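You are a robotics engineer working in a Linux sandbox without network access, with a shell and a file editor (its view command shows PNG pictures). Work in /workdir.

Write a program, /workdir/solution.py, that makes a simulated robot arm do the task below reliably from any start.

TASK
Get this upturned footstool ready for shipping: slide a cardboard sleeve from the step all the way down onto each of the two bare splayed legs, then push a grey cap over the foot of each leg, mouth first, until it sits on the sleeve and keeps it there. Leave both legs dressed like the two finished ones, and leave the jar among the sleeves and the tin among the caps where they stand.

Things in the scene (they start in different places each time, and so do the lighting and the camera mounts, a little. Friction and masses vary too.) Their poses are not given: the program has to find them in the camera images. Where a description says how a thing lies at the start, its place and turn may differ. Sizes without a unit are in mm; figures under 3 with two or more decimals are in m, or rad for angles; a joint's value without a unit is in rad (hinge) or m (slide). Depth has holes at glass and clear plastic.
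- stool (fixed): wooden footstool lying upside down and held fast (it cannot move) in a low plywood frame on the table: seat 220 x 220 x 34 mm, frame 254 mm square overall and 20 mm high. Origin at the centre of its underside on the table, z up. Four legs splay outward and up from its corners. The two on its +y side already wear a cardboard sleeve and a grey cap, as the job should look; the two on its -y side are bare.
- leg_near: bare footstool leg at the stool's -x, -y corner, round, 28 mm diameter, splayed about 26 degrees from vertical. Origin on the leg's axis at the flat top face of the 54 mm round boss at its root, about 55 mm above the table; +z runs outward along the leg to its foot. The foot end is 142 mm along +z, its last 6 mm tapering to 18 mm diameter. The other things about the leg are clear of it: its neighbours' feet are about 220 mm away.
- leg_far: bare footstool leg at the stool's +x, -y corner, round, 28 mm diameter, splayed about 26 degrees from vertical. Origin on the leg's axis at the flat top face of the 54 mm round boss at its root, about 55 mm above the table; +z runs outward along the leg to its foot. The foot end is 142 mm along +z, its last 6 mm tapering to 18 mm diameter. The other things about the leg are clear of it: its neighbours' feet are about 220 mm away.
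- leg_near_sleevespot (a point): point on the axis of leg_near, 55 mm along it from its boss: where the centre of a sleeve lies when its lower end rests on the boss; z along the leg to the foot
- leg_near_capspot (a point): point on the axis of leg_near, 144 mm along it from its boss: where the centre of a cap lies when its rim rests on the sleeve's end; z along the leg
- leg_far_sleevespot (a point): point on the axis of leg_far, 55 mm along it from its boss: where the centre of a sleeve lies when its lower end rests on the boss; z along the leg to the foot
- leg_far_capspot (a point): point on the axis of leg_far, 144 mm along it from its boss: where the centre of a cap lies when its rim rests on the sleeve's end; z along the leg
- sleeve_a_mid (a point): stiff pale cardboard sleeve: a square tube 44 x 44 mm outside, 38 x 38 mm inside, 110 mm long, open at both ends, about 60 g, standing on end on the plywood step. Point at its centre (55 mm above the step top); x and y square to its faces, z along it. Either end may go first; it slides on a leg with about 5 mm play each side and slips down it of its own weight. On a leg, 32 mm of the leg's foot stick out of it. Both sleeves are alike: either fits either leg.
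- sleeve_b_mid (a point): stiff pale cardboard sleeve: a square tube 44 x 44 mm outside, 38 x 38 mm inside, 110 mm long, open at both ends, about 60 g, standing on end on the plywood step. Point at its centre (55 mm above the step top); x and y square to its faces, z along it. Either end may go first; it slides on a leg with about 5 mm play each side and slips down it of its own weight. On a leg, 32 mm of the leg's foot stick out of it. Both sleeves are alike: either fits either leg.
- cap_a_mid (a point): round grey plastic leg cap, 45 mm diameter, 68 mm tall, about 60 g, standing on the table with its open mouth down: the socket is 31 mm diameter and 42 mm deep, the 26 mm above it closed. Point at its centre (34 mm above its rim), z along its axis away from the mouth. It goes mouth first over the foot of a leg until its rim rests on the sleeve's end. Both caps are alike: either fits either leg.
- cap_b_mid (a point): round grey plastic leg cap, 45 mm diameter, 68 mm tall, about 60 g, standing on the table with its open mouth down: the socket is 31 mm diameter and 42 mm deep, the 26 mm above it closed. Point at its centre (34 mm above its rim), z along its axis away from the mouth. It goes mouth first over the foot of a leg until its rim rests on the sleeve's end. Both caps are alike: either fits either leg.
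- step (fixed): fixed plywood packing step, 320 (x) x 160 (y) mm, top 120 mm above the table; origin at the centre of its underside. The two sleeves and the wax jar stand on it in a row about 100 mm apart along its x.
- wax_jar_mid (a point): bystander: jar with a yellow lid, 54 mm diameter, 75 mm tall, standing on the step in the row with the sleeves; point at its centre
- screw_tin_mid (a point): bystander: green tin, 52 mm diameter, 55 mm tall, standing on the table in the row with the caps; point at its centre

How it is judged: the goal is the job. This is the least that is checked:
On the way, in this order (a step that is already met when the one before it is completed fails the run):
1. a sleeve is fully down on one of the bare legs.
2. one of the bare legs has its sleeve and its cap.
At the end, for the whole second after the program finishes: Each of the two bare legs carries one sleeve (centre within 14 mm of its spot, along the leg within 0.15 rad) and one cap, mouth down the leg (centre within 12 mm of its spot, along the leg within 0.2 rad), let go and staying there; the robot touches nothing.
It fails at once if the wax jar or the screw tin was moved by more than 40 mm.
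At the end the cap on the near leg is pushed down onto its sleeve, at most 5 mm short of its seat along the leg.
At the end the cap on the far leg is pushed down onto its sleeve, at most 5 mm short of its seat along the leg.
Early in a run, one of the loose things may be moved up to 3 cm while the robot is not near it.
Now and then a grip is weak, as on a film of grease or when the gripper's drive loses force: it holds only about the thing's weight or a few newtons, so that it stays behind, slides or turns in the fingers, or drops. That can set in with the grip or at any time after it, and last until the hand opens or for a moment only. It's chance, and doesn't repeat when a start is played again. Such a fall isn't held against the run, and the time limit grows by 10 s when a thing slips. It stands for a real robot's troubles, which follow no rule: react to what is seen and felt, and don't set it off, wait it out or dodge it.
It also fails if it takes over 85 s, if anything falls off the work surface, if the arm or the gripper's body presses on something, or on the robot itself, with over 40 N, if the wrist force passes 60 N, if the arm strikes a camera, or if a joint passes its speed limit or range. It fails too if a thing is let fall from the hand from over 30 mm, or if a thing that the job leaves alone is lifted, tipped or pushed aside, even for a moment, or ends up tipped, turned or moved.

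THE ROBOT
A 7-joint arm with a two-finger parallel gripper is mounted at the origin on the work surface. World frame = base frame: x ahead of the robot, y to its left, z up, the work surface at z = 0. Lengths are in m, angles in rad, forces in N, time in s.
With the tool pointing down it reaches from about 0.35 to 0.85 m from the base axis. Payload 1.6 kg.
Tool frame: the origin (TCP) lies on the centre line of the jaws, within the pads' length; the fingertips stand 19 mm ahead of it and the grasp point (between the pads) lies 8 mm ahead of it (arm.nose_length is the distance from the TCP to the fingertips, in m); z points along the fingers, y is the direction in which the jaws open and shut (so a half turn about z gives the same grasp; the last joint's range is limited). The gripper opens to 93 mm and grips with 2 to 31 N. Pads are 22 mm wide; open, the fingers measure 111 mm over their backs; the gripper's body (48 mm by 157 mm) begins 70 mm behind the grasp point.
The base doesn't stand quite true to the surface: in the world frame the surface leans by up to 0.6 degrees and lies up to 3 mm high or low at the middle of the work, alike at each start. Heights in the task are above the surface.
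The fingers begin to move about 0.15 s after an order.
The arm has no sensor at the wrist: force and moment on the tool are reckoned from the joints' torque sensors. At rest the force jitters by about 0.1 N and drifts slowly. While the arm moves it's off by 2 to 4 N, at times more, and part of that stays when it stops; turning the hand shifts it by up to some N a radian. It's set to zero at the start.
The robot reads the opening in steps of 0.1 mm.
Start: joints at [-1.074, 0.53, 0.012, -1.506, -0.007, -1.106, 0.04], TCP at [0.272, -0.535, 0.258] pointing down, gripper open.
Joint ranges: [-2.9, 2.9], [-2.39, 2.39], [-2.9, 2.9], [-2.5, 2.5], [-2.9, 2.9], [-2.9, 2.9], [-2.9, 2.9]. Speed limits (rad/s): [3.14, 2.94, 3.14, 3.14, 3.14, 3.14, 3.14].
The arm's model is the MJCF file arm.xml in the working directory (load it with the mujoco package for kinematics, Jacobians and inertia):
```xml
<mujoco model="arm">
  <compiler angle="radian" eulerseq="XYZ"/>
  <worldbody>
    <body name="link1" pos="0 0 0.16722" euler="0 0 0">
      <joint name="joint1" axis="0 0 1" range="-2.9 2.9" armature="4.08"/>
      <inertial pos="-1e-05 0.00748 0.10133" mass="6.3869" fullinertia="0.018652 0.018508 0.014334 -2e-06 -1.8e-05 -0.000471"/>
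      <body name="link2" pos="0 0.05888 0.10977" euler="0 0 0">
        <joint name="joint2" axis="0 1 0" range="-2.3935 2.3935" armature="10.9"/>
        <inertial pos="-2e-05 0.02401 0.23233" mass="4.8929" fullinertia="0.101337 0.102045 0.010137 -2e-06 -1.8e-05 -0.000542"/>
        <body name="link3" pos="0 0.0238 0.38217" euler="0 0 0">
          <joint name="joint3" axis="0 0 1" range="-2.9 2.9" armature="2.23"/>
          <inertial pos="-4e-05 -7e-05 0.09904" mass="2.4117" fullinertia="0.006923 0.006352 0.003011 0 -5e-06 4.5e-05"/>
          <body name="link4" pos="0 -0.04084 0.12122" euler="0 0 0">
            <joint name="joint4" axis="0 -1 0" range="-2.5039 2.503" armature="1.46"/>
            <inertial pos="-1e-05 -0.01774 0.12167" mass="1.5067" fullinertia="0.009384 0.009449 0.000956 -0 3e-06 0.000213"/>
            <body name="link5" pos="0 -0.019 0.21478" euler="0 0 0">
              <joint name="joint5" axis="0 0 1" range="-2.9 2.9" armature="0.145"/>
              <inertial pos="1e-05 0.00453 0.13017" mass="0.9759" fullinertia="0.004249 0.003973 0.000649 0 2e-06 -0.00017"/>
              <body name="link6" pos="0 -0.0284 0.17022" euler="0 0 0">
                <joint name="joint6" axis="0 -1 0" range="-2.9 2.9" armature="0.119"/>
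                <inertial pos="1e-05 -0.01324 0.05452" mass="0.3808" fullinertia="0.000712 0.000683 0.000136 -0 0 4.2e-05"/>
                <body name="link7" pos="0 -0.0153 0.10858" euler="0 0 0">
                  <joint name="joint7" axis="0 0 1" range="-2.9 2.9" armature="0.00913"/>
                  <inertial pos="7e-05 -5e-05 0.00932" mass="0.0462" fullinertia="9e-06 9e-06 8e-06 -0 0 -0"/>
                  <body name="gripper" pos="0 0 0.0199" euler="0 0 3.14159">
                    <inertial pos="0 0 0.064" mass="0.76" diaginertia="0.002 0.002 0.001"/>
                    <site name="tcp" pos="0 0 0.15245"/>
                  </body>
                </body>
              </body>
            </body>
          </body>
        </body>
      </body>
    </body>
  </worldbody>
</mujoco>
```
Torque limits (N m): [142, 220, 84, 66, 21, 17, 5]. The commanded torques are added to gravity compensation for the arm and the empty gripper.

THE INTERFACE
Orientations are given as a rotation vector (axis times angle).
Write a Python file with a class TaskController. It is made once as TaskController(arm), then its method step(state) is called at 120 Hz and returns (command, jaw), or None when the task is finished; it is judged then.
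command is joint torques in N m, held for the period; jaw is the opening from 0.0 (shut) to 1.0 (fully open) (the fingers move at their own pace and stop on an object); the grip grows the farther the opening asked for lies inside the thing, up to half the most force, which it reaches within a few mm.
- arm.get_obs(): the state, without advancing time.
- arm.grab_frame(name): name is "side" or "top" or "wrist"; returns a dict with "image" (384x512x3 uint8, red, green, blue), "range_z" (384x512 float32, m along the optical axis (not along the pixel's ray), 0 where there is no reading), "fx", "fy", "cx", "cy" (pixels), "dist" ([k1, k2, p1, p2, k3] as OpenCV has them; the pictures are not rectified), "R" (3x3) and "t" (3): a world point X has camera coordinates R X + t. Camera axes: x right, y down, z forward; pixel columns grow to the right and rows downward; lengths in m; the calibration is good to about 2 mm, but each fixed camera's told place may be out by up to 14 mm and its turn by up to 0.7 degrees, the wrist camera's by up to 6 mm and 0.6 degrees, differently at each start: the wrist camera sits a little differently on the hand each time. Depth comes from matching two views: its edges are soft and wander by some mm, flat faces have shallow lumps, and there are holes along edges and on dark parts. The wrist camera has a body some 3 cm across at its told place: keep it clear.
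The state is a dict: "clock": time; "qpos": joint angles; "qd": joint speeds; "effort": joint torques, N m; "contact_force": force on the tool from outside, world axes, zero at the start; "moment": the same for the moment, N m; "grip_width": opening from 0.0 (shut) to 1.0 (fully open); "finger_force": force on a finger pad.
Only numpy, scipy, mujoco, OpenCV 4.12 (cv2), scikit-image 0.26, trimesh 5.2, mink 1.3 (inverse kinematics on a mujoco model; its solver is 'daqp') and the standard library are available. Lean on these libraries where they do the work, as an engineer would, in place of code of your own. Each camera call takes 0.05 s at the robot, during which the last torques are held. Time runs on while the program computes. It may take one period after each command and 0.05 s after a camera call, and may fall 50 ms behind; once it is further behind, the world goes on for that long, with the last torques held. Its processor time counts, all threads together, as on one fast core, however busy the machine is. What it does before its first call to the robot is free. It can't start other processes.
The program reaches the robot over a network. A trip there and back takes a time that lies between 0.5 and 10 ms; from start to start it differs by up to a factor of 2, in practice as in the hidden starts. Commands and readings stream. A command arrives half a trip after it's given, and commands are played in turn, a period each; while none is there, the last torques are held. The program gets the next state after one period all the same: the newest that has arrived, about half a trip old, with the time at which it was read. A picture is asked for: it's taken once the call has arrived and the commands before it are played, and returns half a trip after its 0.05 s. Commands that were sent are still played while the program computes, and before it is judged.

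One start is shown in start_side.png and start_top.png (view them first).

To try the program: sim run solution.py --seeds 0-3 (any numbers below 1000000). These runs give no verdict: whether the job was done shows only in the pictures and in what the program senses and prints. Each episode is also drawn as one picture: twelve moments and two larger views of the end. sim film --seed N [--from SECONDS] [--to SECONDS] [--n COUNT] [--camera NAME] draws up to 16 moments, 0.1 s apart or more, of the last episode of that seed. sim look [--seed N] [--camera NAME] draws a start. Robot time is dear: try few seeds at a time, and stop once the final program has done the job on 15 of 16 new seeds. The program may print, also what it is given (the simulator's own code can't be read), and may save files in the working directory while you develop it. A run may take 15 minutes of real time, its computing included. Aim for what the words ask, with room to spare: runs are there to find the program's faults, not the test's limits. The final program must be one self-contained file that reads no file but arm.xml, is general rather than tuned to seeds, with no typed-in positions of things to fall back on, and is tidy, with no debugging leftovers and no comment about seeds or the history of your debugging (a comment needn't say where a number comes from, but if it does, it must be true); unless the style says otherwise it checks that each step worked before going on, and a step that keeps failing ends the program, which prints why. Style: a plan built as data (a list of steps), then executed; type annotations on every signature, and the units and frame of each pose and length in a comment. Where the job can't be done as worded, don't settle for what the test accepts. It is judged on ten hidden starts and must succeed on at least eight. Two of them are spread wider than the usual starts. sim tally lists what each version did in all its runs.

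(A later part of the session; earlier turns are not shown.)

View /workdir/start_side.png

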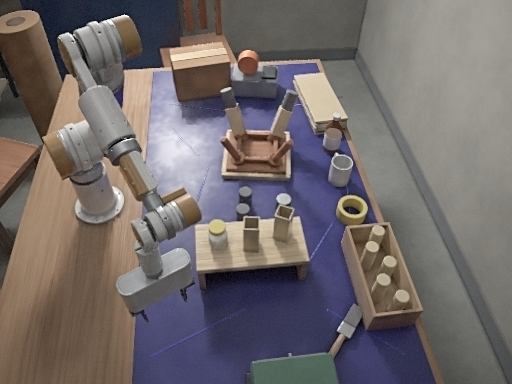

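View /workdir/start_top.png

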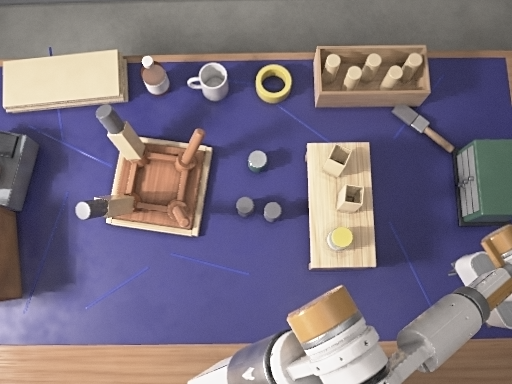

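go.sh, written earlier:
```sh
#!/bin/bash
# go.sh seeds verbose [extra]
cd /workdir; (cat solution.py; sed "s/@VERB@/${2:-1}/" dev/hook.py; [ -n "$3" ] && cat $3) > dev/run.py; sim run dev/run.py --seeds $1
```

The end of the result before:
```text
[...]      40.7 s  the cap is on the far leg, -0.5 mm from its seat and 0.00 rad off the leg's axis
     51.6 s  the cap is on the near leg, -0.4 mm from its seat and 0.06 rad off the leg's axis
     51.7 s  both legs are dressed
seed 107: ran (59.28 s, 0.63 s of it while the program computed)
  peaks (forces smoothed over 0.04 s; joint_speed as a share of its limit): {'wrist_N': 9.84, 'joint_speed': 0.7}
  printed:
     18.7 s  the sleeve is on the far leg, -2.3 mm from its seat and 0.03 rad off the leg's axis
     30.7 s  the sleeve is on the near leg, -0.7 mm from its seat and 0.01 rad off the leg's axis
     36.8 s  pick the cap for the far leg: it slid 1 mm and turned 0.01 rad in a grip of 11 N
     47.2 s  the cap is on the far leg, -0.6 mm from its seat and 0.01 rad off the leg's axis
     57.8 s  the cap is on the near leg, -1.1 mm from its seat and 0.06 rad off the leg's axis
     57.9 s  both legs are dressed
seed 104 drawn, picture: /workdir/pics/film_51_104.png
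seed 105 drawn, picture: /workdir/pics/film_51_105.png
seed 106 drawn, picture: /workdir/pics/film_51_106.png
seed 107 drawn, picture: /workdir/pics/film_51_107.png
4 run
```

```bash
cd /workdir && ls -lt data/run_* | head -12; cat dev/plot.py; cat dev/hook.py 2>/dev/null | head -60; cat dev/go.sh
```

```bash
cd /workdir && sed -n 920,1026p solution.py; sed -n 1230,1290p solution.py
```

```text
-rw-r--r-- 1 agent agent 44813837 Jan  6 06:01 data/run_558_26444_15280.pkl
-rw-r--r-- 1 agent agent 46213012 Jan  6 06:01 data/run_543_26441_15273.pkl
-rw-r--r-- 1 agent agent 44792823 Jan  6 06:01 data/run_577_26451_15271.pkl
-rw-r--r-- 1 agent agent 42022446 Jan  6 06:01 data/run_583_26447_15265.pkl
-rw-r--r-- 1 agent agent 41978903 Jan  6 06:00 data/run_570_21374_15206.pkl
-rw-r--r-- 1 agent agent 42049835 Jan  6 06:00 data/run_591_21373_15205.pkl
-rw-r--r-- 1 agent agent 43388049 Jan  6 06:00 data/run_565_21372_15204.pkl
-rw-r--r-- 1 agent agent 43494600 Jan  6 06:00 data/run_584_21371_15204.pkl
import sys,pickle,glob;import numpy as np,cv2
from u import fk
rows=[]
for fn in sys.argv[1:]:
    R=pickle.load(open(fn,'rb'));L=np.array(R['log']);t=L[:,0];W=1900;sx=W/max(66,t[-1])
    im=np.full((420,W,3),255,np.uint8)
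    def pl(y,y0,s,c): cv2.polylines(im,[np.c_[t*sx,y0-y*s].astype(np.int32)],False,c)
    for k,(tt,n) in enumerate(R['ev']): cv2.line(im,(int(tt*sx),0),(int(tt*sx),420),(200,200,200));cv2.putText(im,n[:5],(int(tt*sx),12+k%2*12),0,.4,(0,0,0))
    for g in(-10,0,10,20): pl(t*0+g,150,5,(225,225,225))
    for k,c in enumerate([(0,0,255),(0,160,0),(255,0,0)]): pl(L[:,15+k],150,5,c)
    pl(L[:,19],310,4,(0,0,0));pl(L[:,18]*93,310,1,(255,0,255))
    e=np.array([np.linalg.norm(fk(a[1:8])[1]-fk(a[8:15])[1]) for a in L]);pl(e*1e3,415,10,(0,120,255))
    rows.append(im)
cv2.imwrite('pics/a.png',np.vstack(rows))


# ---- dev recording
import pickle, os, time
np.set_printoptions(precision=4,suppress=True,linewidth=170)
_Base=TaskController
_bm=best_match
REC={'frames':[],'log':[],'matches':[],'ev':[]}
def best_match(part,guesses,view,mask,*a):
    p=_bm(part,guesses,view,mask,*a)
    if p is None:
        if VERB: print(f'      match f{len(REC["frames"])-1} {part.name} n={len(guesses)} none')
        return p
    (seen,),(miss,)=evidence(part,p[None],view,mask,3000,.0025)
    REC['matches'].append((len(REC['frames'])-1,part.name,p,seen,miss,view.pose))
    if VERB: print(f'      match f{len(REC["frames"])-1} {part.name} n={len(guesses)} seen {seen*1e6:.0f} miss {miss*1e6:.0f}',p[:3,3],p[:3,2].round(3))
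    return p
VERB=int('@VERB@')
class _Arm:
    def __init__(s,a,c): s.a=a;s.c=c
    def get_obs(s): return s.a.get_obs()
    def grab_frame(s,n):
        f=s.a.grab_frame(n);g=dict(f);g.update(name=n,q=s.c.robot.state['qpos'].copy(),clock=s.c.robot.state['clock'],step=s.c.cur);REC['frames'].append(g);return f
class TaskController(_Base):
    def __init__(s,arm):
        s.cur='';super().__init__(_Arm(arm,s));s.t0=None
    def make_plan(s):
        def wrap(st):
            def act():
                s.cur=st.name;REC['ev'].append((s.robot.state['clock'],st.name))
                if VERB: s.say('> '+st.name)
                yield from st.action()
                if st.name=='measure legs':
                    L=s.scene.legs;REC['cal']=(s.correction,s.mount)
                    s.say(f"cal {s.correction[:3,3]*1e3} {Rotation.from_matrix(s.correction[:3,:3]).as_rotvec()*1e3} table {s.scene.table*1e3} top {s.scene.top_error[:2]*1e3}")
                    s.say(f"legs {L['near'][:3,3]} {L['far'][:3,3]} d {np.linalg.norm(L['near'][:3,3]-L['far'][:3,3]):.4f} splay {np.arccos([L['near'][2,2],L['far'][2,2]])} ang {axis_angle(L['near'],L['far']):.4f}")
                if st.name.startswith('find') and VERB:
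                    g=s.grasp;print(f"      grasp tilt {np.degrees(np.arccos(-g.hold[2,2])):.0f} yaw {np.degrees(split_turn(g.tool)[0]):.0f} roll {np.degrees(g.roll):.0f} at",g.tool[:3,3])
            return Step(st.name,act,st.after_failure,st.after_drop)
        return [wrap(p) for p in super().make_plan()]
    def measure_hold(s,part):
        r=yield from super().measure_hold(part)
        if VERB: print(f'      hold slide {r[0]*1e3:.1f} turn {r[1]:.3f} w {s.robot.opening*1e3:.1f} ff {s.robot.state["finger_force"]:.1f}',to_local(s.hold,GRASP_POINT)*1e3)
        return r
    def step(s,st):
        try: c=super().step(st)
        except Exception:
            import traceback;traceback.print_exc();print(traceback.format_exc());c=None
        REC['log'].append(np.r_[st['clock'],st['qpos'],s.robot.target,st['contact_force'],st['grip_width'],st['finger_force'],s.robot.jaw])
        s.tamper(st)
        if c is None or (st['clock']>84 and not s.t0):
            s.t0=1
            REC['scene']={k:v for k,v in vars(s.scene).items() if k in('table','stool','step','legs','obstacles','top_error')} if hasattr(s,'scene') else None
            fn=f'/workdir/data/run_{s.scene.stool[0,3]*1e3:.0f}_{os.getpid()}_{int(time.time())%100000}.pkl';pickle.dump(REC,open(fn,'wb'));print(fn)
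        return c
    def tamper(s,st): pass
#!/bin/bash
# go.sh seeds verbose [extra]
cd /workdir; (cat solution.py; sed "s/@VERB@/${2:-1}/" dev/hook.py; [ -n "$3" ] && cat $3) > dev/run.py; sim run dev/run.py --seeds $1
```

```text
    depths = {0.022: 0.0, 0.013: 0.4, part.length / 2: 0.4}  # m from that end to the grasp: cost
    holds = []
    for tilt, depth in itertools.product(tilts, depths):
        behind = (depth + overhang) * np.cos(tilt) + part.width / 2 * np.sin(tilt)
        if GRASP_POINT[2] - behind > PALM + 0.008 and (depth < 0.03 or tilt > 1):
            gripped = make_pose(GRASP_POINT, "YX", (tilt, np.pi))
            hold = gripped @ make_pose(UP * (depth - part.length / 2))
            holds.append((0.6 * abs(tilt - 0.35) + depths[depth], hold))
    return holds


class TaskController:
    """Builds the plan and runs it, one command per call of step()."""

    def __init__(self, arm: Any) -> None:
        self.robot = Robot(arm)
        self.correction = np.eye(4)  # of the wrist camera, see View
        self.mount = np.eye(4)  # the wrist camera in the tool frame
        self.hand = np.empty((0, 3))  # m, points over the hand and its camera in the tool frame
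        self.scene: Scene  # set by the survey
        self.grasp: Grasp  # of the part now being put on, as it was taken
        self.hold = np.eye(4)  # the part in the tool frame, as last measured
        self.lost = False  # a part has fallen and the table has not been searched since
        self.view_yaw = np.pi / 4  # rad (world), the side to look from; each search changes it
        self.commands = self.execute(self.make_plan())

    def step(self, state: dict[str, Any]) -> Command | None:
        self.robot.state = state
        return next(self.commands, None)

    # ------------------------------------------------------------------------------ the plan

    def make_plan(self) -> list[Step]:
        """Look around, then put on both sleeves and both caps, in five steps each."""
        plan = [Step(name, action, name, name)
                for name, action in (("survey", self.survey), ("measure legs", self.measure_legs))]
        for part, leg in itertools.product((SLEEVE, CAP), ("far", "near")):
            find, pick, carry, slide, check = (
                f"{verb} the {part.name} for the {leg} leg"
                for verb in ("find", "pick", "carry", "slide on", "check"))
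            plan += [Step(find, partial(self.find, part, leg), find, find),
                     Step(pick, partial(self.pick, part), find, find),
                     Step(carry, partial(self.carry, part, leg), find, check),
                     Step(slide, partial(self.slide_on, part, leg), carry, check),
                     Step(check, partial(self.check, part, leg), check, find)]
        return plan

    def execute(self, plan: list[Step]) -> Motion:
        """Run the steps in turn, going back where one fails and stopping if it keeps failing."""
        names = [step.name for step in plan]
        failures: Counter[str] = Counter()
        index = 0
        while index < len(plan):
            step = plan[index]
            try:
                yield from step.action()
                index += 1
            except Failed as failure:
                self.say(f"{step.name}: {failure}")
                failures[step.name] += 1
                if failures[step.name] == MAX_FAILURES:
                    self.say(f"giving up: '{step.name}' keeps failing")
                    break
                dropped = isinstance(failure, Dropped)
                self.lost |= dropped
                index = names.index(step.after_drop if dropped else step.after_failure)
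            yield from self.robot.wait(PERIOD)
        else:
            self.say("both legs are dressed")
        yield from self.robot.rest()

    def say(self, message: str) -> None:
        print(f"{self.robot.state['clock']:5.1f} s  {message}")

    # ----------------------------------------------------------------------------- the steps

    def survey(self) -> Motion:
        """Find the stool, the step and the loose things roughly."""
        wrist = yield from self.picture("wrist")
        self.mount = np.linalg.inv(self.robot.tool) @ wrist.pose
        self.hand = hand_points(self.mount[:3, 3])
        self.scene = Scene((yield from self.picture("top")))

    def measure_legs(self) -> Motion:
        """Look at the bare legs from three sides; this also calibrates the wrist camera."""
        legs = [self.scene.legs[name] for name in ("near", "far")]
        middle = np.mean([to_parent(leg, -0.03 * UP) for leg in legs], axis=0)
        heading = np.arctan2(self.scene.stool[1, 0], self.scene.stool[0, 0])
        views = []
        for yaw, lean in np.radians([(-60, 15), (90, -15), (90, 25)]):
            yield from self.travel(self.viewpoint(middle, heading + yaw, lean), BRISK)
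            views.append((yield from self.picture("wrist")))
        self.correction, table, legs = calibrate(views, legs)
        self.mount = self.mount @ self.correction
        self.scene.anchor(table, *legs)

    def find(self, part: Part, leg: str) -> Motion:
        """Look at the likely spots until one holds such a part, and choose how to take it."""
        robot, scene = self.robot, self.scene
        if robot.jaw == 0:
            raise Failed("the hand could not set down what it holds")
        if self.lost or not scene.spots[part]:
            yield from self.travel(shifted(robot.forward(robot.home), 0.05 * UP), BRISK)
            scene.list_spots((yield from self.picture("top")))
            self.lost, self.view_yaw = False, -self.view_yaw
        while scene.spots[part]:
            spot = scene.spots[part].pop(0)
                cost += 2 * self.robot.strain([shifted(entry, (CEILING - FOOT_HEIGHT) * UP), home])
                best = min(best, (cost, roll))
        return best

    def measure_hold(self, part: Part) -> Motion:
        """Measure the part in the fingers; returns how far it has slid (m) and turned (rad)."""
        view = yield from self.picture("wrist")
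        if self.robot.opening < part.min_opening:
            raise Dropped(f"the {part.name} has left the fingers")
        tool = self.robot.tool
        local = to_local(tool, view.points)
        mask = ((abs(local[..., 1]) < part.width / 2 - 0.002) & (local[..., 2] > PALM + 0.004)
                & (np.linalg.norm(local, axis=-1) < part.length + 0.02))
        turns = [make_pose(GRASP_POINT, "y", [turn]) @ shifted(self.hold, -GRASP_POINT)
                 for turn in np.radians(np.arange(-48, 49, 6))]
        places = lattice(np.linspace(-0.012, 0.012, 7), [0.0], np.linspace(-0.024, 0.036, 16))
        pose = best_match(part, tool @ pose_grid(turns, places), view, mask, GRIPPED, 2)
        if pose is None:
            raise Failed(f"the {part.name} cannot be made out in the fingers")
        before, self.hold = self.hold, np.linalg.inv(tool) @ pose
        slide = np.linalg.norm(to_local(before, GRASP_POINT) - to_local(self.hold, GRASP_POINT))
        return slide, axis_angle(before, self.hold)

    def tool_on_leg(self, part: Part, leg: str, short: float) -> Pose:
        """Tool pose (world) that holds the part on the leg's axis, `short` (m) of its seat."""
        return self.scene.legs[leg] @ part.seated(self.grasp.roll, short) @ np.linalg.inv(self.hold)

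    def shortfall(self, part: Part, leg: str, pose: Pose) -> float:
        """How far (m) a part at a pose (world) is from its seat, along the leg."""
        return to_local(self.scene.legs[leg], pose[:3, 3])[2] + LEG_LENGTH - part.seat

    def threaded(self, part: Part, leg: str, pose: Pose) -> bool:
        """Whether a part at a pose (world) has the leg inside it."""
        frame = self.scene.legs[leg]
        mouth = to_local(frame, to_parent(pose, -UP * part.length / 2))
        return mouth[2] < -0.008 and np.hypot(*mouth[:2]) < 0.012 and axis_angle(frame, pose) < 0.35

    def press_home(self, part: Part, leg: str) -> Motion:
        """Slide a threaded part down until its seat pushes back, or until it leaves the fingers."""
        robot = self.robot
        if self.shortfall(part, leg, robot.tool @ self.hold) > 0.008:
            yield from robot.move([self.tool_on_leg(part, leg, 0.005)], CAREFUL, part.push + 3,
                                  part.min_opening)
        yield from robot.move([self.tool_on_leg(part, leg, -0.005)], CREEP, part.push,
                              part.min_opening)

    def put_back(self, part: Part) -> Motion:
        """Set the part down where it was found, if possible turned as it was, and let go."""
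        yield from self.travel(shifted(self.grasp.tool, 0.04 * UP), LADEN, part)
        try:
            yield from self.measure_hold(part)
        except Failed:
            self.lost = True
        tool = self.grasp.part @ np.linalg.inv(self.hold)
        if axis_angle(tool, self.grasp.tool) > MAX_TURN or self.robot.inverse(tool) is None:
            was, hangs = (to_parent(self.grasp.tool @ hold, part.points)[:, 2].min()
                          for hold in (self.grasp.hold, self.hold))
            tool = shifted(self.grasp.tool, (was - hangs) * UP)
        yield from self.robot.move([shifted(tool, 0.012 * UP)], CAREFUL, press=8.0)
        yield from self.robot.move([shifted(tool, -0.002 * UP)], CREEP, press=6.0)
        yield from self.robot.set_jaw(JAW_NARROW)
```

```bash
cd /workdir && cat > dev/ff.py <<'E'
import sys,pickle,numpy as np
for fn in sys.argv[1:]:
    R=pickle.load(open(fn,'rb'));L=np.array(R['log'])
    held=(L[:,20]==0)&(abs(L[:,18]*93-44.5)<2)
    from scipy import ndimage
    lab,n=ndimage.label(held)
    out=[]
    for k in range(1,n+1):
        f=L[lab==k,19][15:]
        if len(f)>20: out.append(f"[{L[lab==k,0][0]:.0f}s {np.percentile(f,2):.1f}/{np.median(f):.1f}/{np.percentile(f,98):.1f}]")
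    print(fn[-14:],*out)
E
python dev/ff.py $(ls -t data/run_* | head -8)
python - <<'E'
E
cd /workdir && PYTHONPATH=dev python dev/plot.py $(ls -t data/run_* | head -4)
```

```text
6444_15280.pkl [10s 15.5/15.5/15.5] [24s 11.5/11.5/15.5] [40s 15.5/15.5/15.5] [51s 15.5/15.5/15.5]
6441_15273.pkl [10s 8.3/15.5/15.5] [22s 5.7/15.5/15.5] [27s 15.5/15.5/15.5] [40s 15.5/15.5/15.5] [51s 15.5/15.5/15.5]
6451_15271.pkl [10s 15.5/15.5/15.5] [22s 15.5/15.5/15.5] [34s 15.5/15.5/15.5] [48s 15.5/15.5/15.5]
6447_15265.pkl [10s 15.4/15.5/15.5] [22s 15.5/15.5/15.5] [33s 15.5/15.5/15.5] [45s 15.5/15.5/15.5]
1374_15206.pkl [10s 15.5/15.5/15.5] [23s 15.4/15.4/15.4] [35s 15.5/15.5/15.5] [45s 15.5/15.5/15.5]
1373_15205.pkl [10s 15.5/15.5/15.5] [22s 15.5/15.5/15.5] [35s 15.5/15.5/15.5] [47s 15.5/15.5/15.5]
1372_15204.pkl [10s 11.3/15.5/15.5] [22s 15.4/15.4/15.4] [35s 15.5/15.5/15.5] [46s 15.5/15.5/15.5]
1371_15204.pkl [10s 15.5/15.5/15.5] [22s 15.5/15.5/15.5] [34s 15.5/15.5/15.5] [48s 15.5/15.5/15.5]
Traceback (most recent call last):
  File "/workdir/dev/plot.py", line 1, in <module>
    import sys,pickle,glob;import numpy as np,cv2
                           ^^^^^^^^^^^^^^^^^^^^^^
ModuleNotFoundError: No module named 'cv2'
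```

```bash
cd /workdir && sim run solution.py --seeds 108-111
```

```bash
cd /workdir && sim run solution.py --seeds 112-115
```

```text
seed 108: ran (53.33 s, 0.43 s of it while the program computed)
  peaks (forces smoothed over 0.04 s; joint_speed as a share of its limit): {'wrist_N': 11.84, 'joint_speed': 0.7}
  printed:
     18.8 s  the sleeve is on the far leg, -1.6 mm from its seat and 0.03 rad off the leg's axis
     30.7 s  the sleeve is on the near leg, -0.3 mm from its seat and 0.00 rad off the leg's axis
     41.3 s  the cap is on the far leg, -1.1 mm from its seat and 0.01 rad off the leg's axis
     51.9 s  the cap is on the near leg, -0.8 mm from its seat and 0.05 rad off the leg's axis
     51.9 s  both legs are dressed
seed 109: ran (55.73 s, 0.59 s of it while the program computed)
  peaks (forces smoothed over 0.04 s; joint_speed as a share of its limit): {'wrist_N': 11.13, 'joint_speed': 0.7}
  printed:
     19.1 s  the sleeve is on the far leg, -1.6 mm from its seat and 0.02 rad off the leg's axis
     31.4 s  the sleeve is on the near leg, -1.0 mm from its seat and 0.03 rad off the leg's axis
     42.0 s  the cap is on the far leg, -0.4 mm from its seat and 0.01 rad off the leg's axis
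     54.3 s  the cap is on the near leg, -0.4 mm from its seat and 0.06 rad off the leg's axis
     54.3 s  both legs are dressed
seed 110: ran (54.93 s, 0.64 s of it while the program computed)
  peaks (forces smoothed over 0.04 s; joint_speed as a share of its limit): {'wrist_N': 9.44, 'joint_speed': 0.7}
  printed:
     19.2 s  the sleeve is on the far leg, -1.5 mm from its seat and 0.01 rad off the leg's axis
     30.8 s  the sleeve is on the near leg, -1.8 mm from its seat and 0.03 rad off the leg's axis
     41.2 s  the cap is on the far leg, -0.8 mm from its seat and 0.01 rad off the leg's axis
     53.5 s  the cap is on the near leg, -0.6 mm from its seat and 0.09 rad off the leg's axis
     53.5 s  both legs are dressed
seed 111: ran (53.93 s, 0.64 s of it while the program computed)
  peaks (forces smoothed over 0.04 s; joint_speed as a share of its limit): {'wrist_N': 12.33, 'joint_speed': 0.7}
  printed:
     17.8 s  the sleeve is on the far leg, -2.2 mm from its seat and 0.01 rad off the leg's axis
     30.6 s  the sleeve is on the near leg, 2.9 mm from its seat and 0.01 rad off the leg's axis
     42.2 s  the cap is on the far leg, -0.6 mm from its seat and 0.01 rad off the leg's axis
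     52.5 s  the cap is on the near leg, -0.9 mm from its seat and 0.02 rad off the leg's axis
     52.5 s  both legs are dressed
seed 108 drawn, picture: /workdir/pics/film_55_108.png
seed 109 drawn, picture: /workdir/pics/film_55_109.png
seed 110 drawn, picture: /workdir/pics/film_55_110.png
seed 111 drawn, picture: /workdir/pics/film_55_111.png
4 run
```

```text
seed 112: ran (54.98 s, 0.39 s of it while the program computed)
  peaks (forces smoothed over 0.04 s; joint_speed as a share of its limit): {'wrist_N': 14.57, 'joint_speed': 0.7}
  printed:
     17.7 s  the sleeve is on the far leg, -3.3 mm from its seat and 0.00 rad off the leg's axis
     30.3 s  the sleeve is on the near leg, 0.7 mm from its seat and 0.02 rad off the leg's axis
     41.0 s  the cap is on the far leg, -0.7 mm from its seat and 0.01 rad off the leg's axis
     53.5 s  the cap is on the near leg, -0.5 mm from its seat and 0.09 rad off the leg's axis
     53.6 s  both legs are dressed
seed 113: ran (55.69 s, 0.65 s of it while the program computed)
  peaks (forces smoothed over 0.04 s; joint_speed as a share of its limit): {'wrist_N': 10.23, 'joint_speed': 0.7}
  printed:
     18.8 s  the sleeve is on the far leg, -0.4 mm from its seat and 0.00 rad off the leg's axis
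     30.8 s  the sleeve is on the near leg, -1.7 mm from its seat and 0.01 rad off the leg's axis
     42.6 s  the cap is on the far leg, -0.8 mm from its seat and 0.00 rad off the leg's axis
     54.2 s  the cap is on the near leg, 0.0 mm from its seat and 0.08 rad off the leg's axis
     54.3 s  both legs are dressed
seed 114: ran (53.33 s, 0.42 s of it while the program computed)
  peaks (forces smoothed over 0.04 s; joint_speed as a share of its limit): {'wrist_N': 9.78, 'joint_speed': 0.7}
  printed:
     18.6 s  the sleeve is on the far leg, -1.8 mm from its seat and 0.02 rad off the leg's axis
     31.2 s  the sleeve is on the near leg, -1.0 mm from its seat and 0.05 rad off the leg's axis
     41.7 s  the cap is on the far leg, 0.2 mm from its seat and 0.00 rad off the leg's axis
     51.9 s  the cap is on the near leg, 0.0 mm from its seat and 0.05 rad off the leg's axis
     51.9 s  both legs are dressed
seed 115: ran (53.66 s, 0.57 s of it while the program computed)
  peaks (forces smoothed over 0.04 s; joint_speed as a share of its limit): {'wrist_N': 12.44, 'joint_speed': 0.7}
  printed:
     18.8 s  the sleeve is on the far leg, -1.5 mm from its seat and 0.01 rad off the leg's axis
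     30.5 s  the sleeve is on the near leg, -1.2 mm from its seat and 0.04 rad off the leg's axis
     42.0 s  the cap is on the far leg, -0.8 mm from its seat and 0.01 rad off the leg's axis
     52.2 s  the cap is on the near leg, -0.4 mm from its seat and 0.04 rad off the leg's axis
     52.2 s  both legs are dressed
seed 112 drawn, picture: /workdir/pics/film_59_112.png
seed 113 drawn, picture: /workdir/pics/film_59_113.png
seed 114 drawn, picture: /workdir/pics/film_59_114.png
seed 115 drawn, picture: /workdir/pics/film_59_115.png
4 run
```

```bash
cd /workdir && sim tally | tail -3; md5sum solution.py; python - <<'E'
import glob
try:
    from PIL import Image
except Exception as e:
    print(e); raise SystemExit
fs=[sorted(glob.glob(f'pics/film_*_{s}.png'))[-1] for s in range(100,116)]
for part in range(2):
    sheet=Image.new('RGB',(1800,1350))
    for k,f in enumerate(fs[part*8:part*8+8]):
        im=Image.open(f).convert('RGB').crop((0,675,1200,1125)).resize((900,337))
        sheet.paste(im,((k%2)*900,(k//2)*337))
    sheet.save(f'pics/ends{part}.png')
print('ok')
E
```

```text
version 10, dev/run.py: 4 runs, on seeds 5,9,14-15; peak wrist force 13 N, highest fall 148 mm, largest shift of a thing to be left alone 2 mm
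version 11, dev/run.py: 8 runs, on seeds 16-23; peak wrist force 17 N, highest fall 0 mm, largest shift of a thing to be left alone 0 mm
version 12, solution.py as it stands: 16 runs, on seeds 100-115; peak wrist force 15 N, highest fall 0 mm, largest shift of a thing to be left alone 0 mm
8b6a96a8df8c993112d5e3c2cfe3bcb7  solution.py
ok
```

View /workdir/pics/ends0.png

View /workdir/pics/ends1.png

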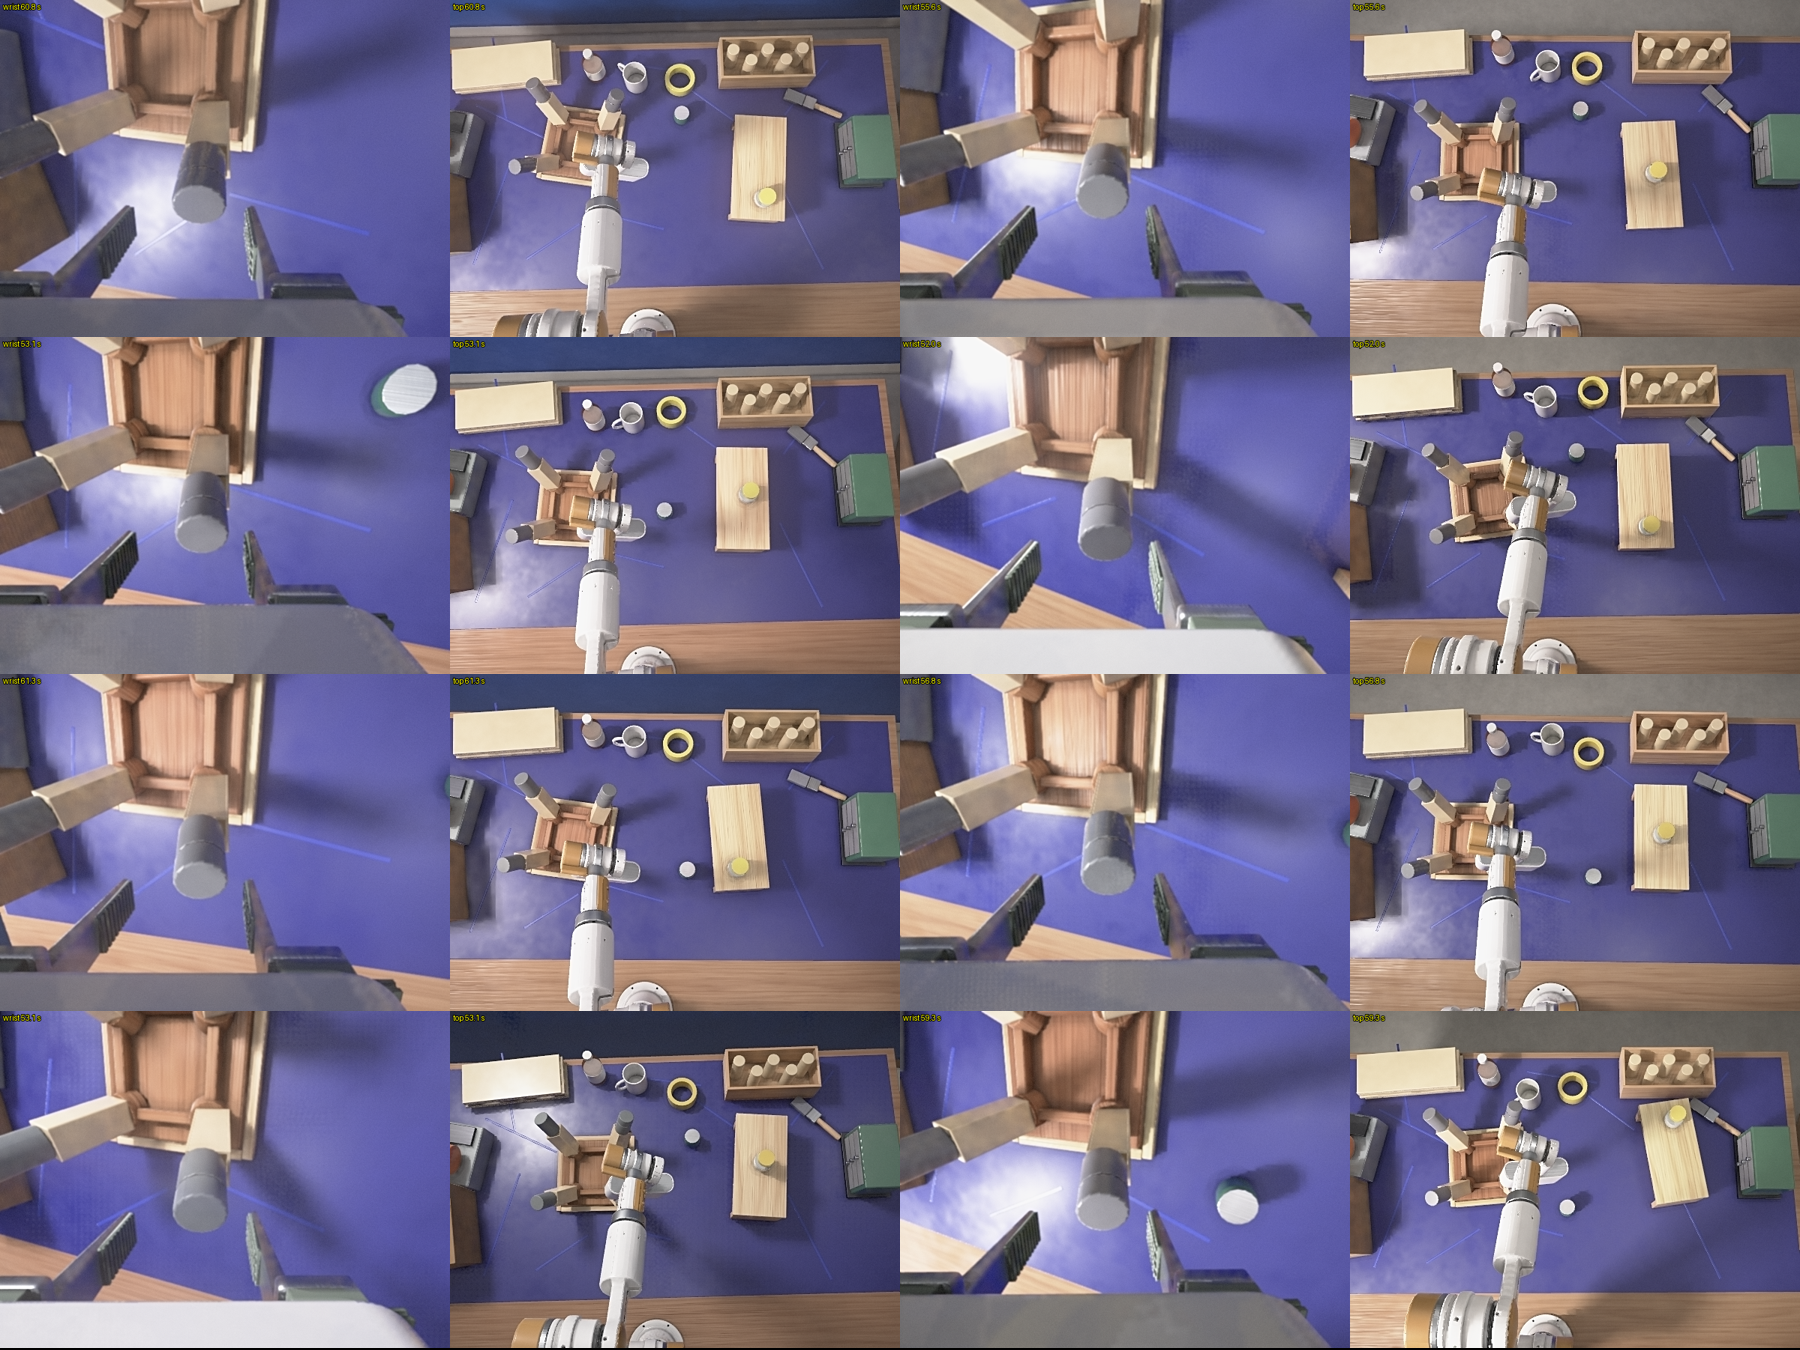

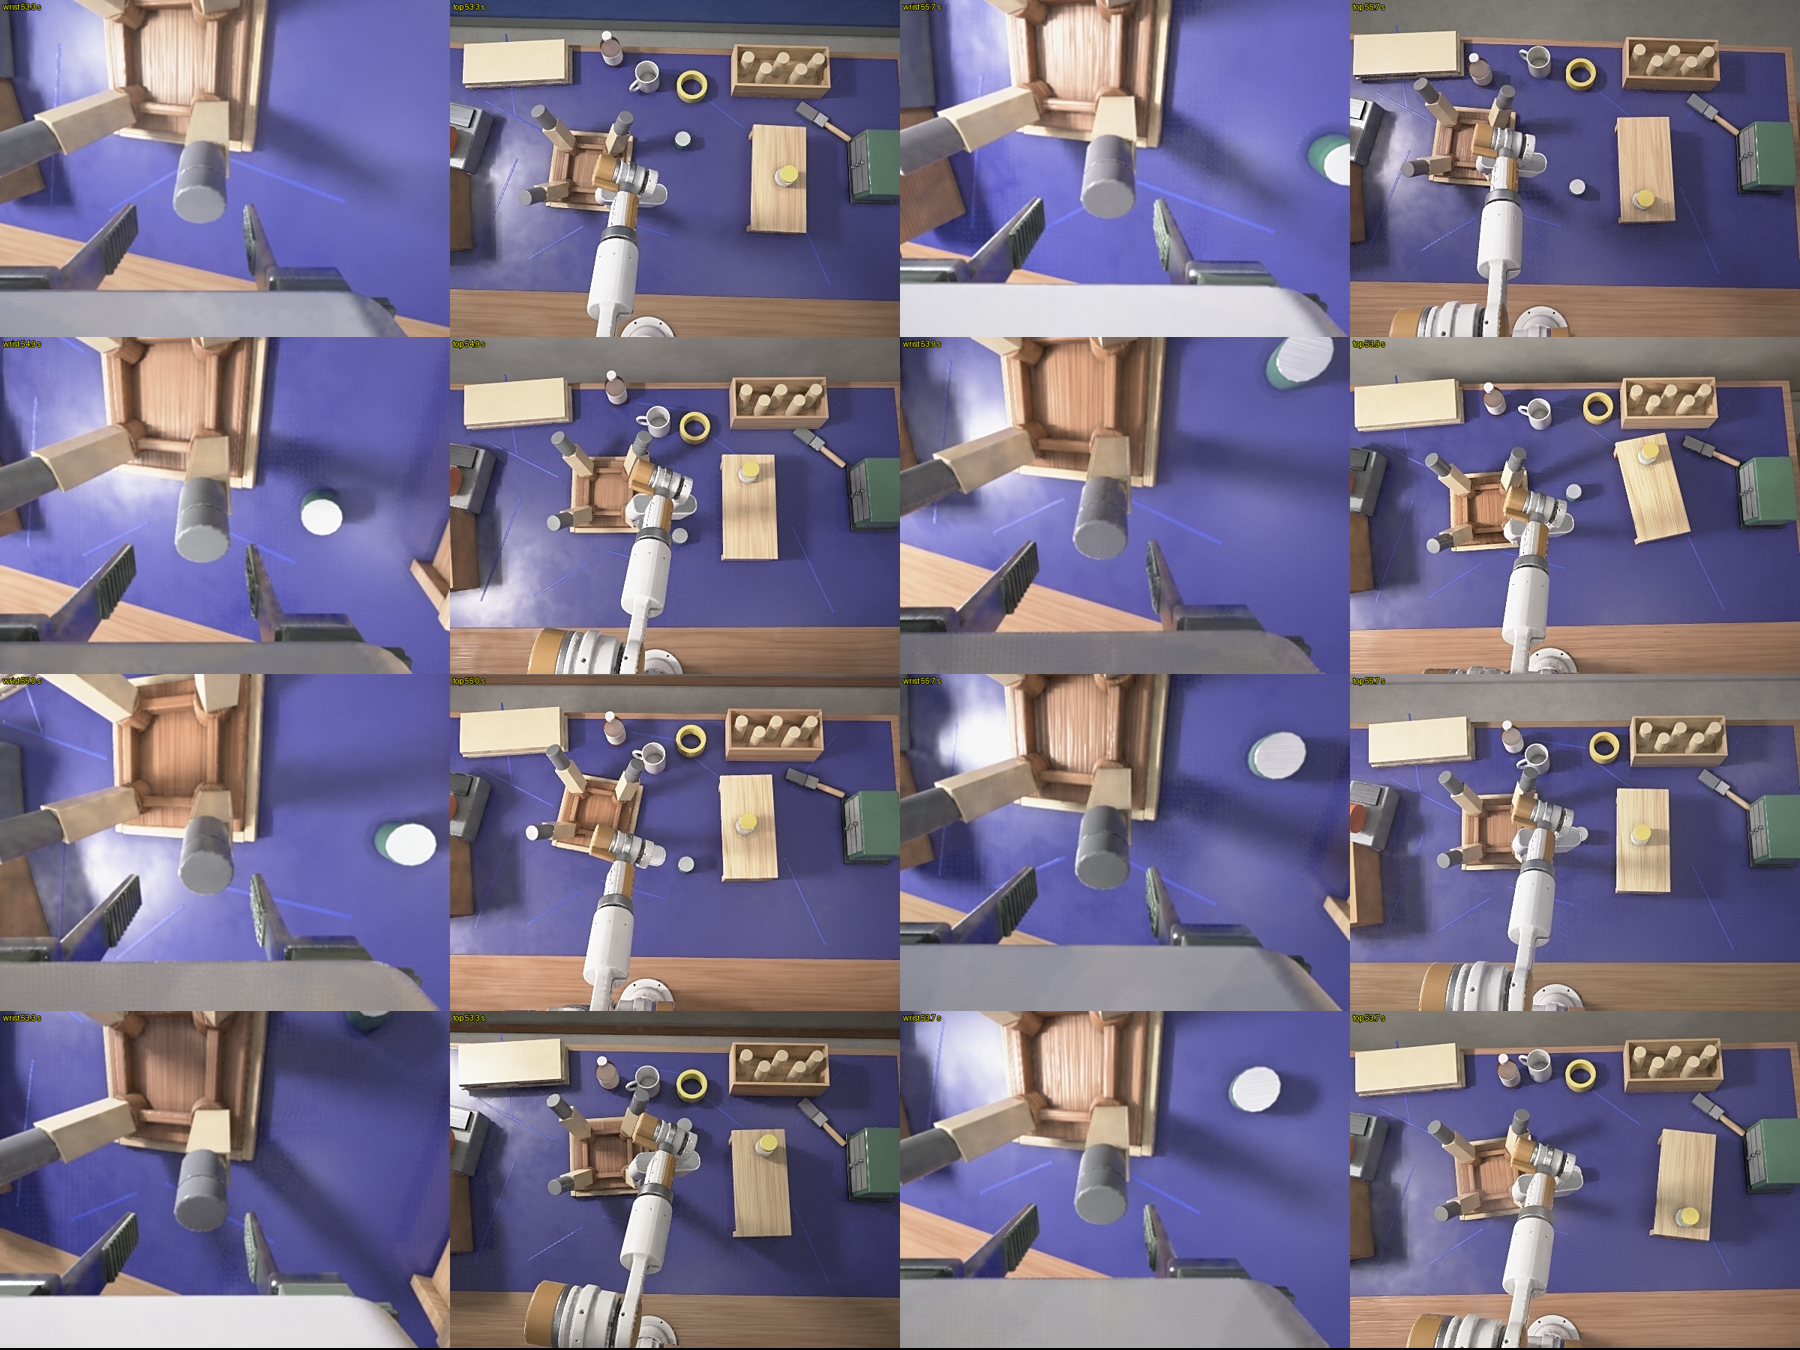

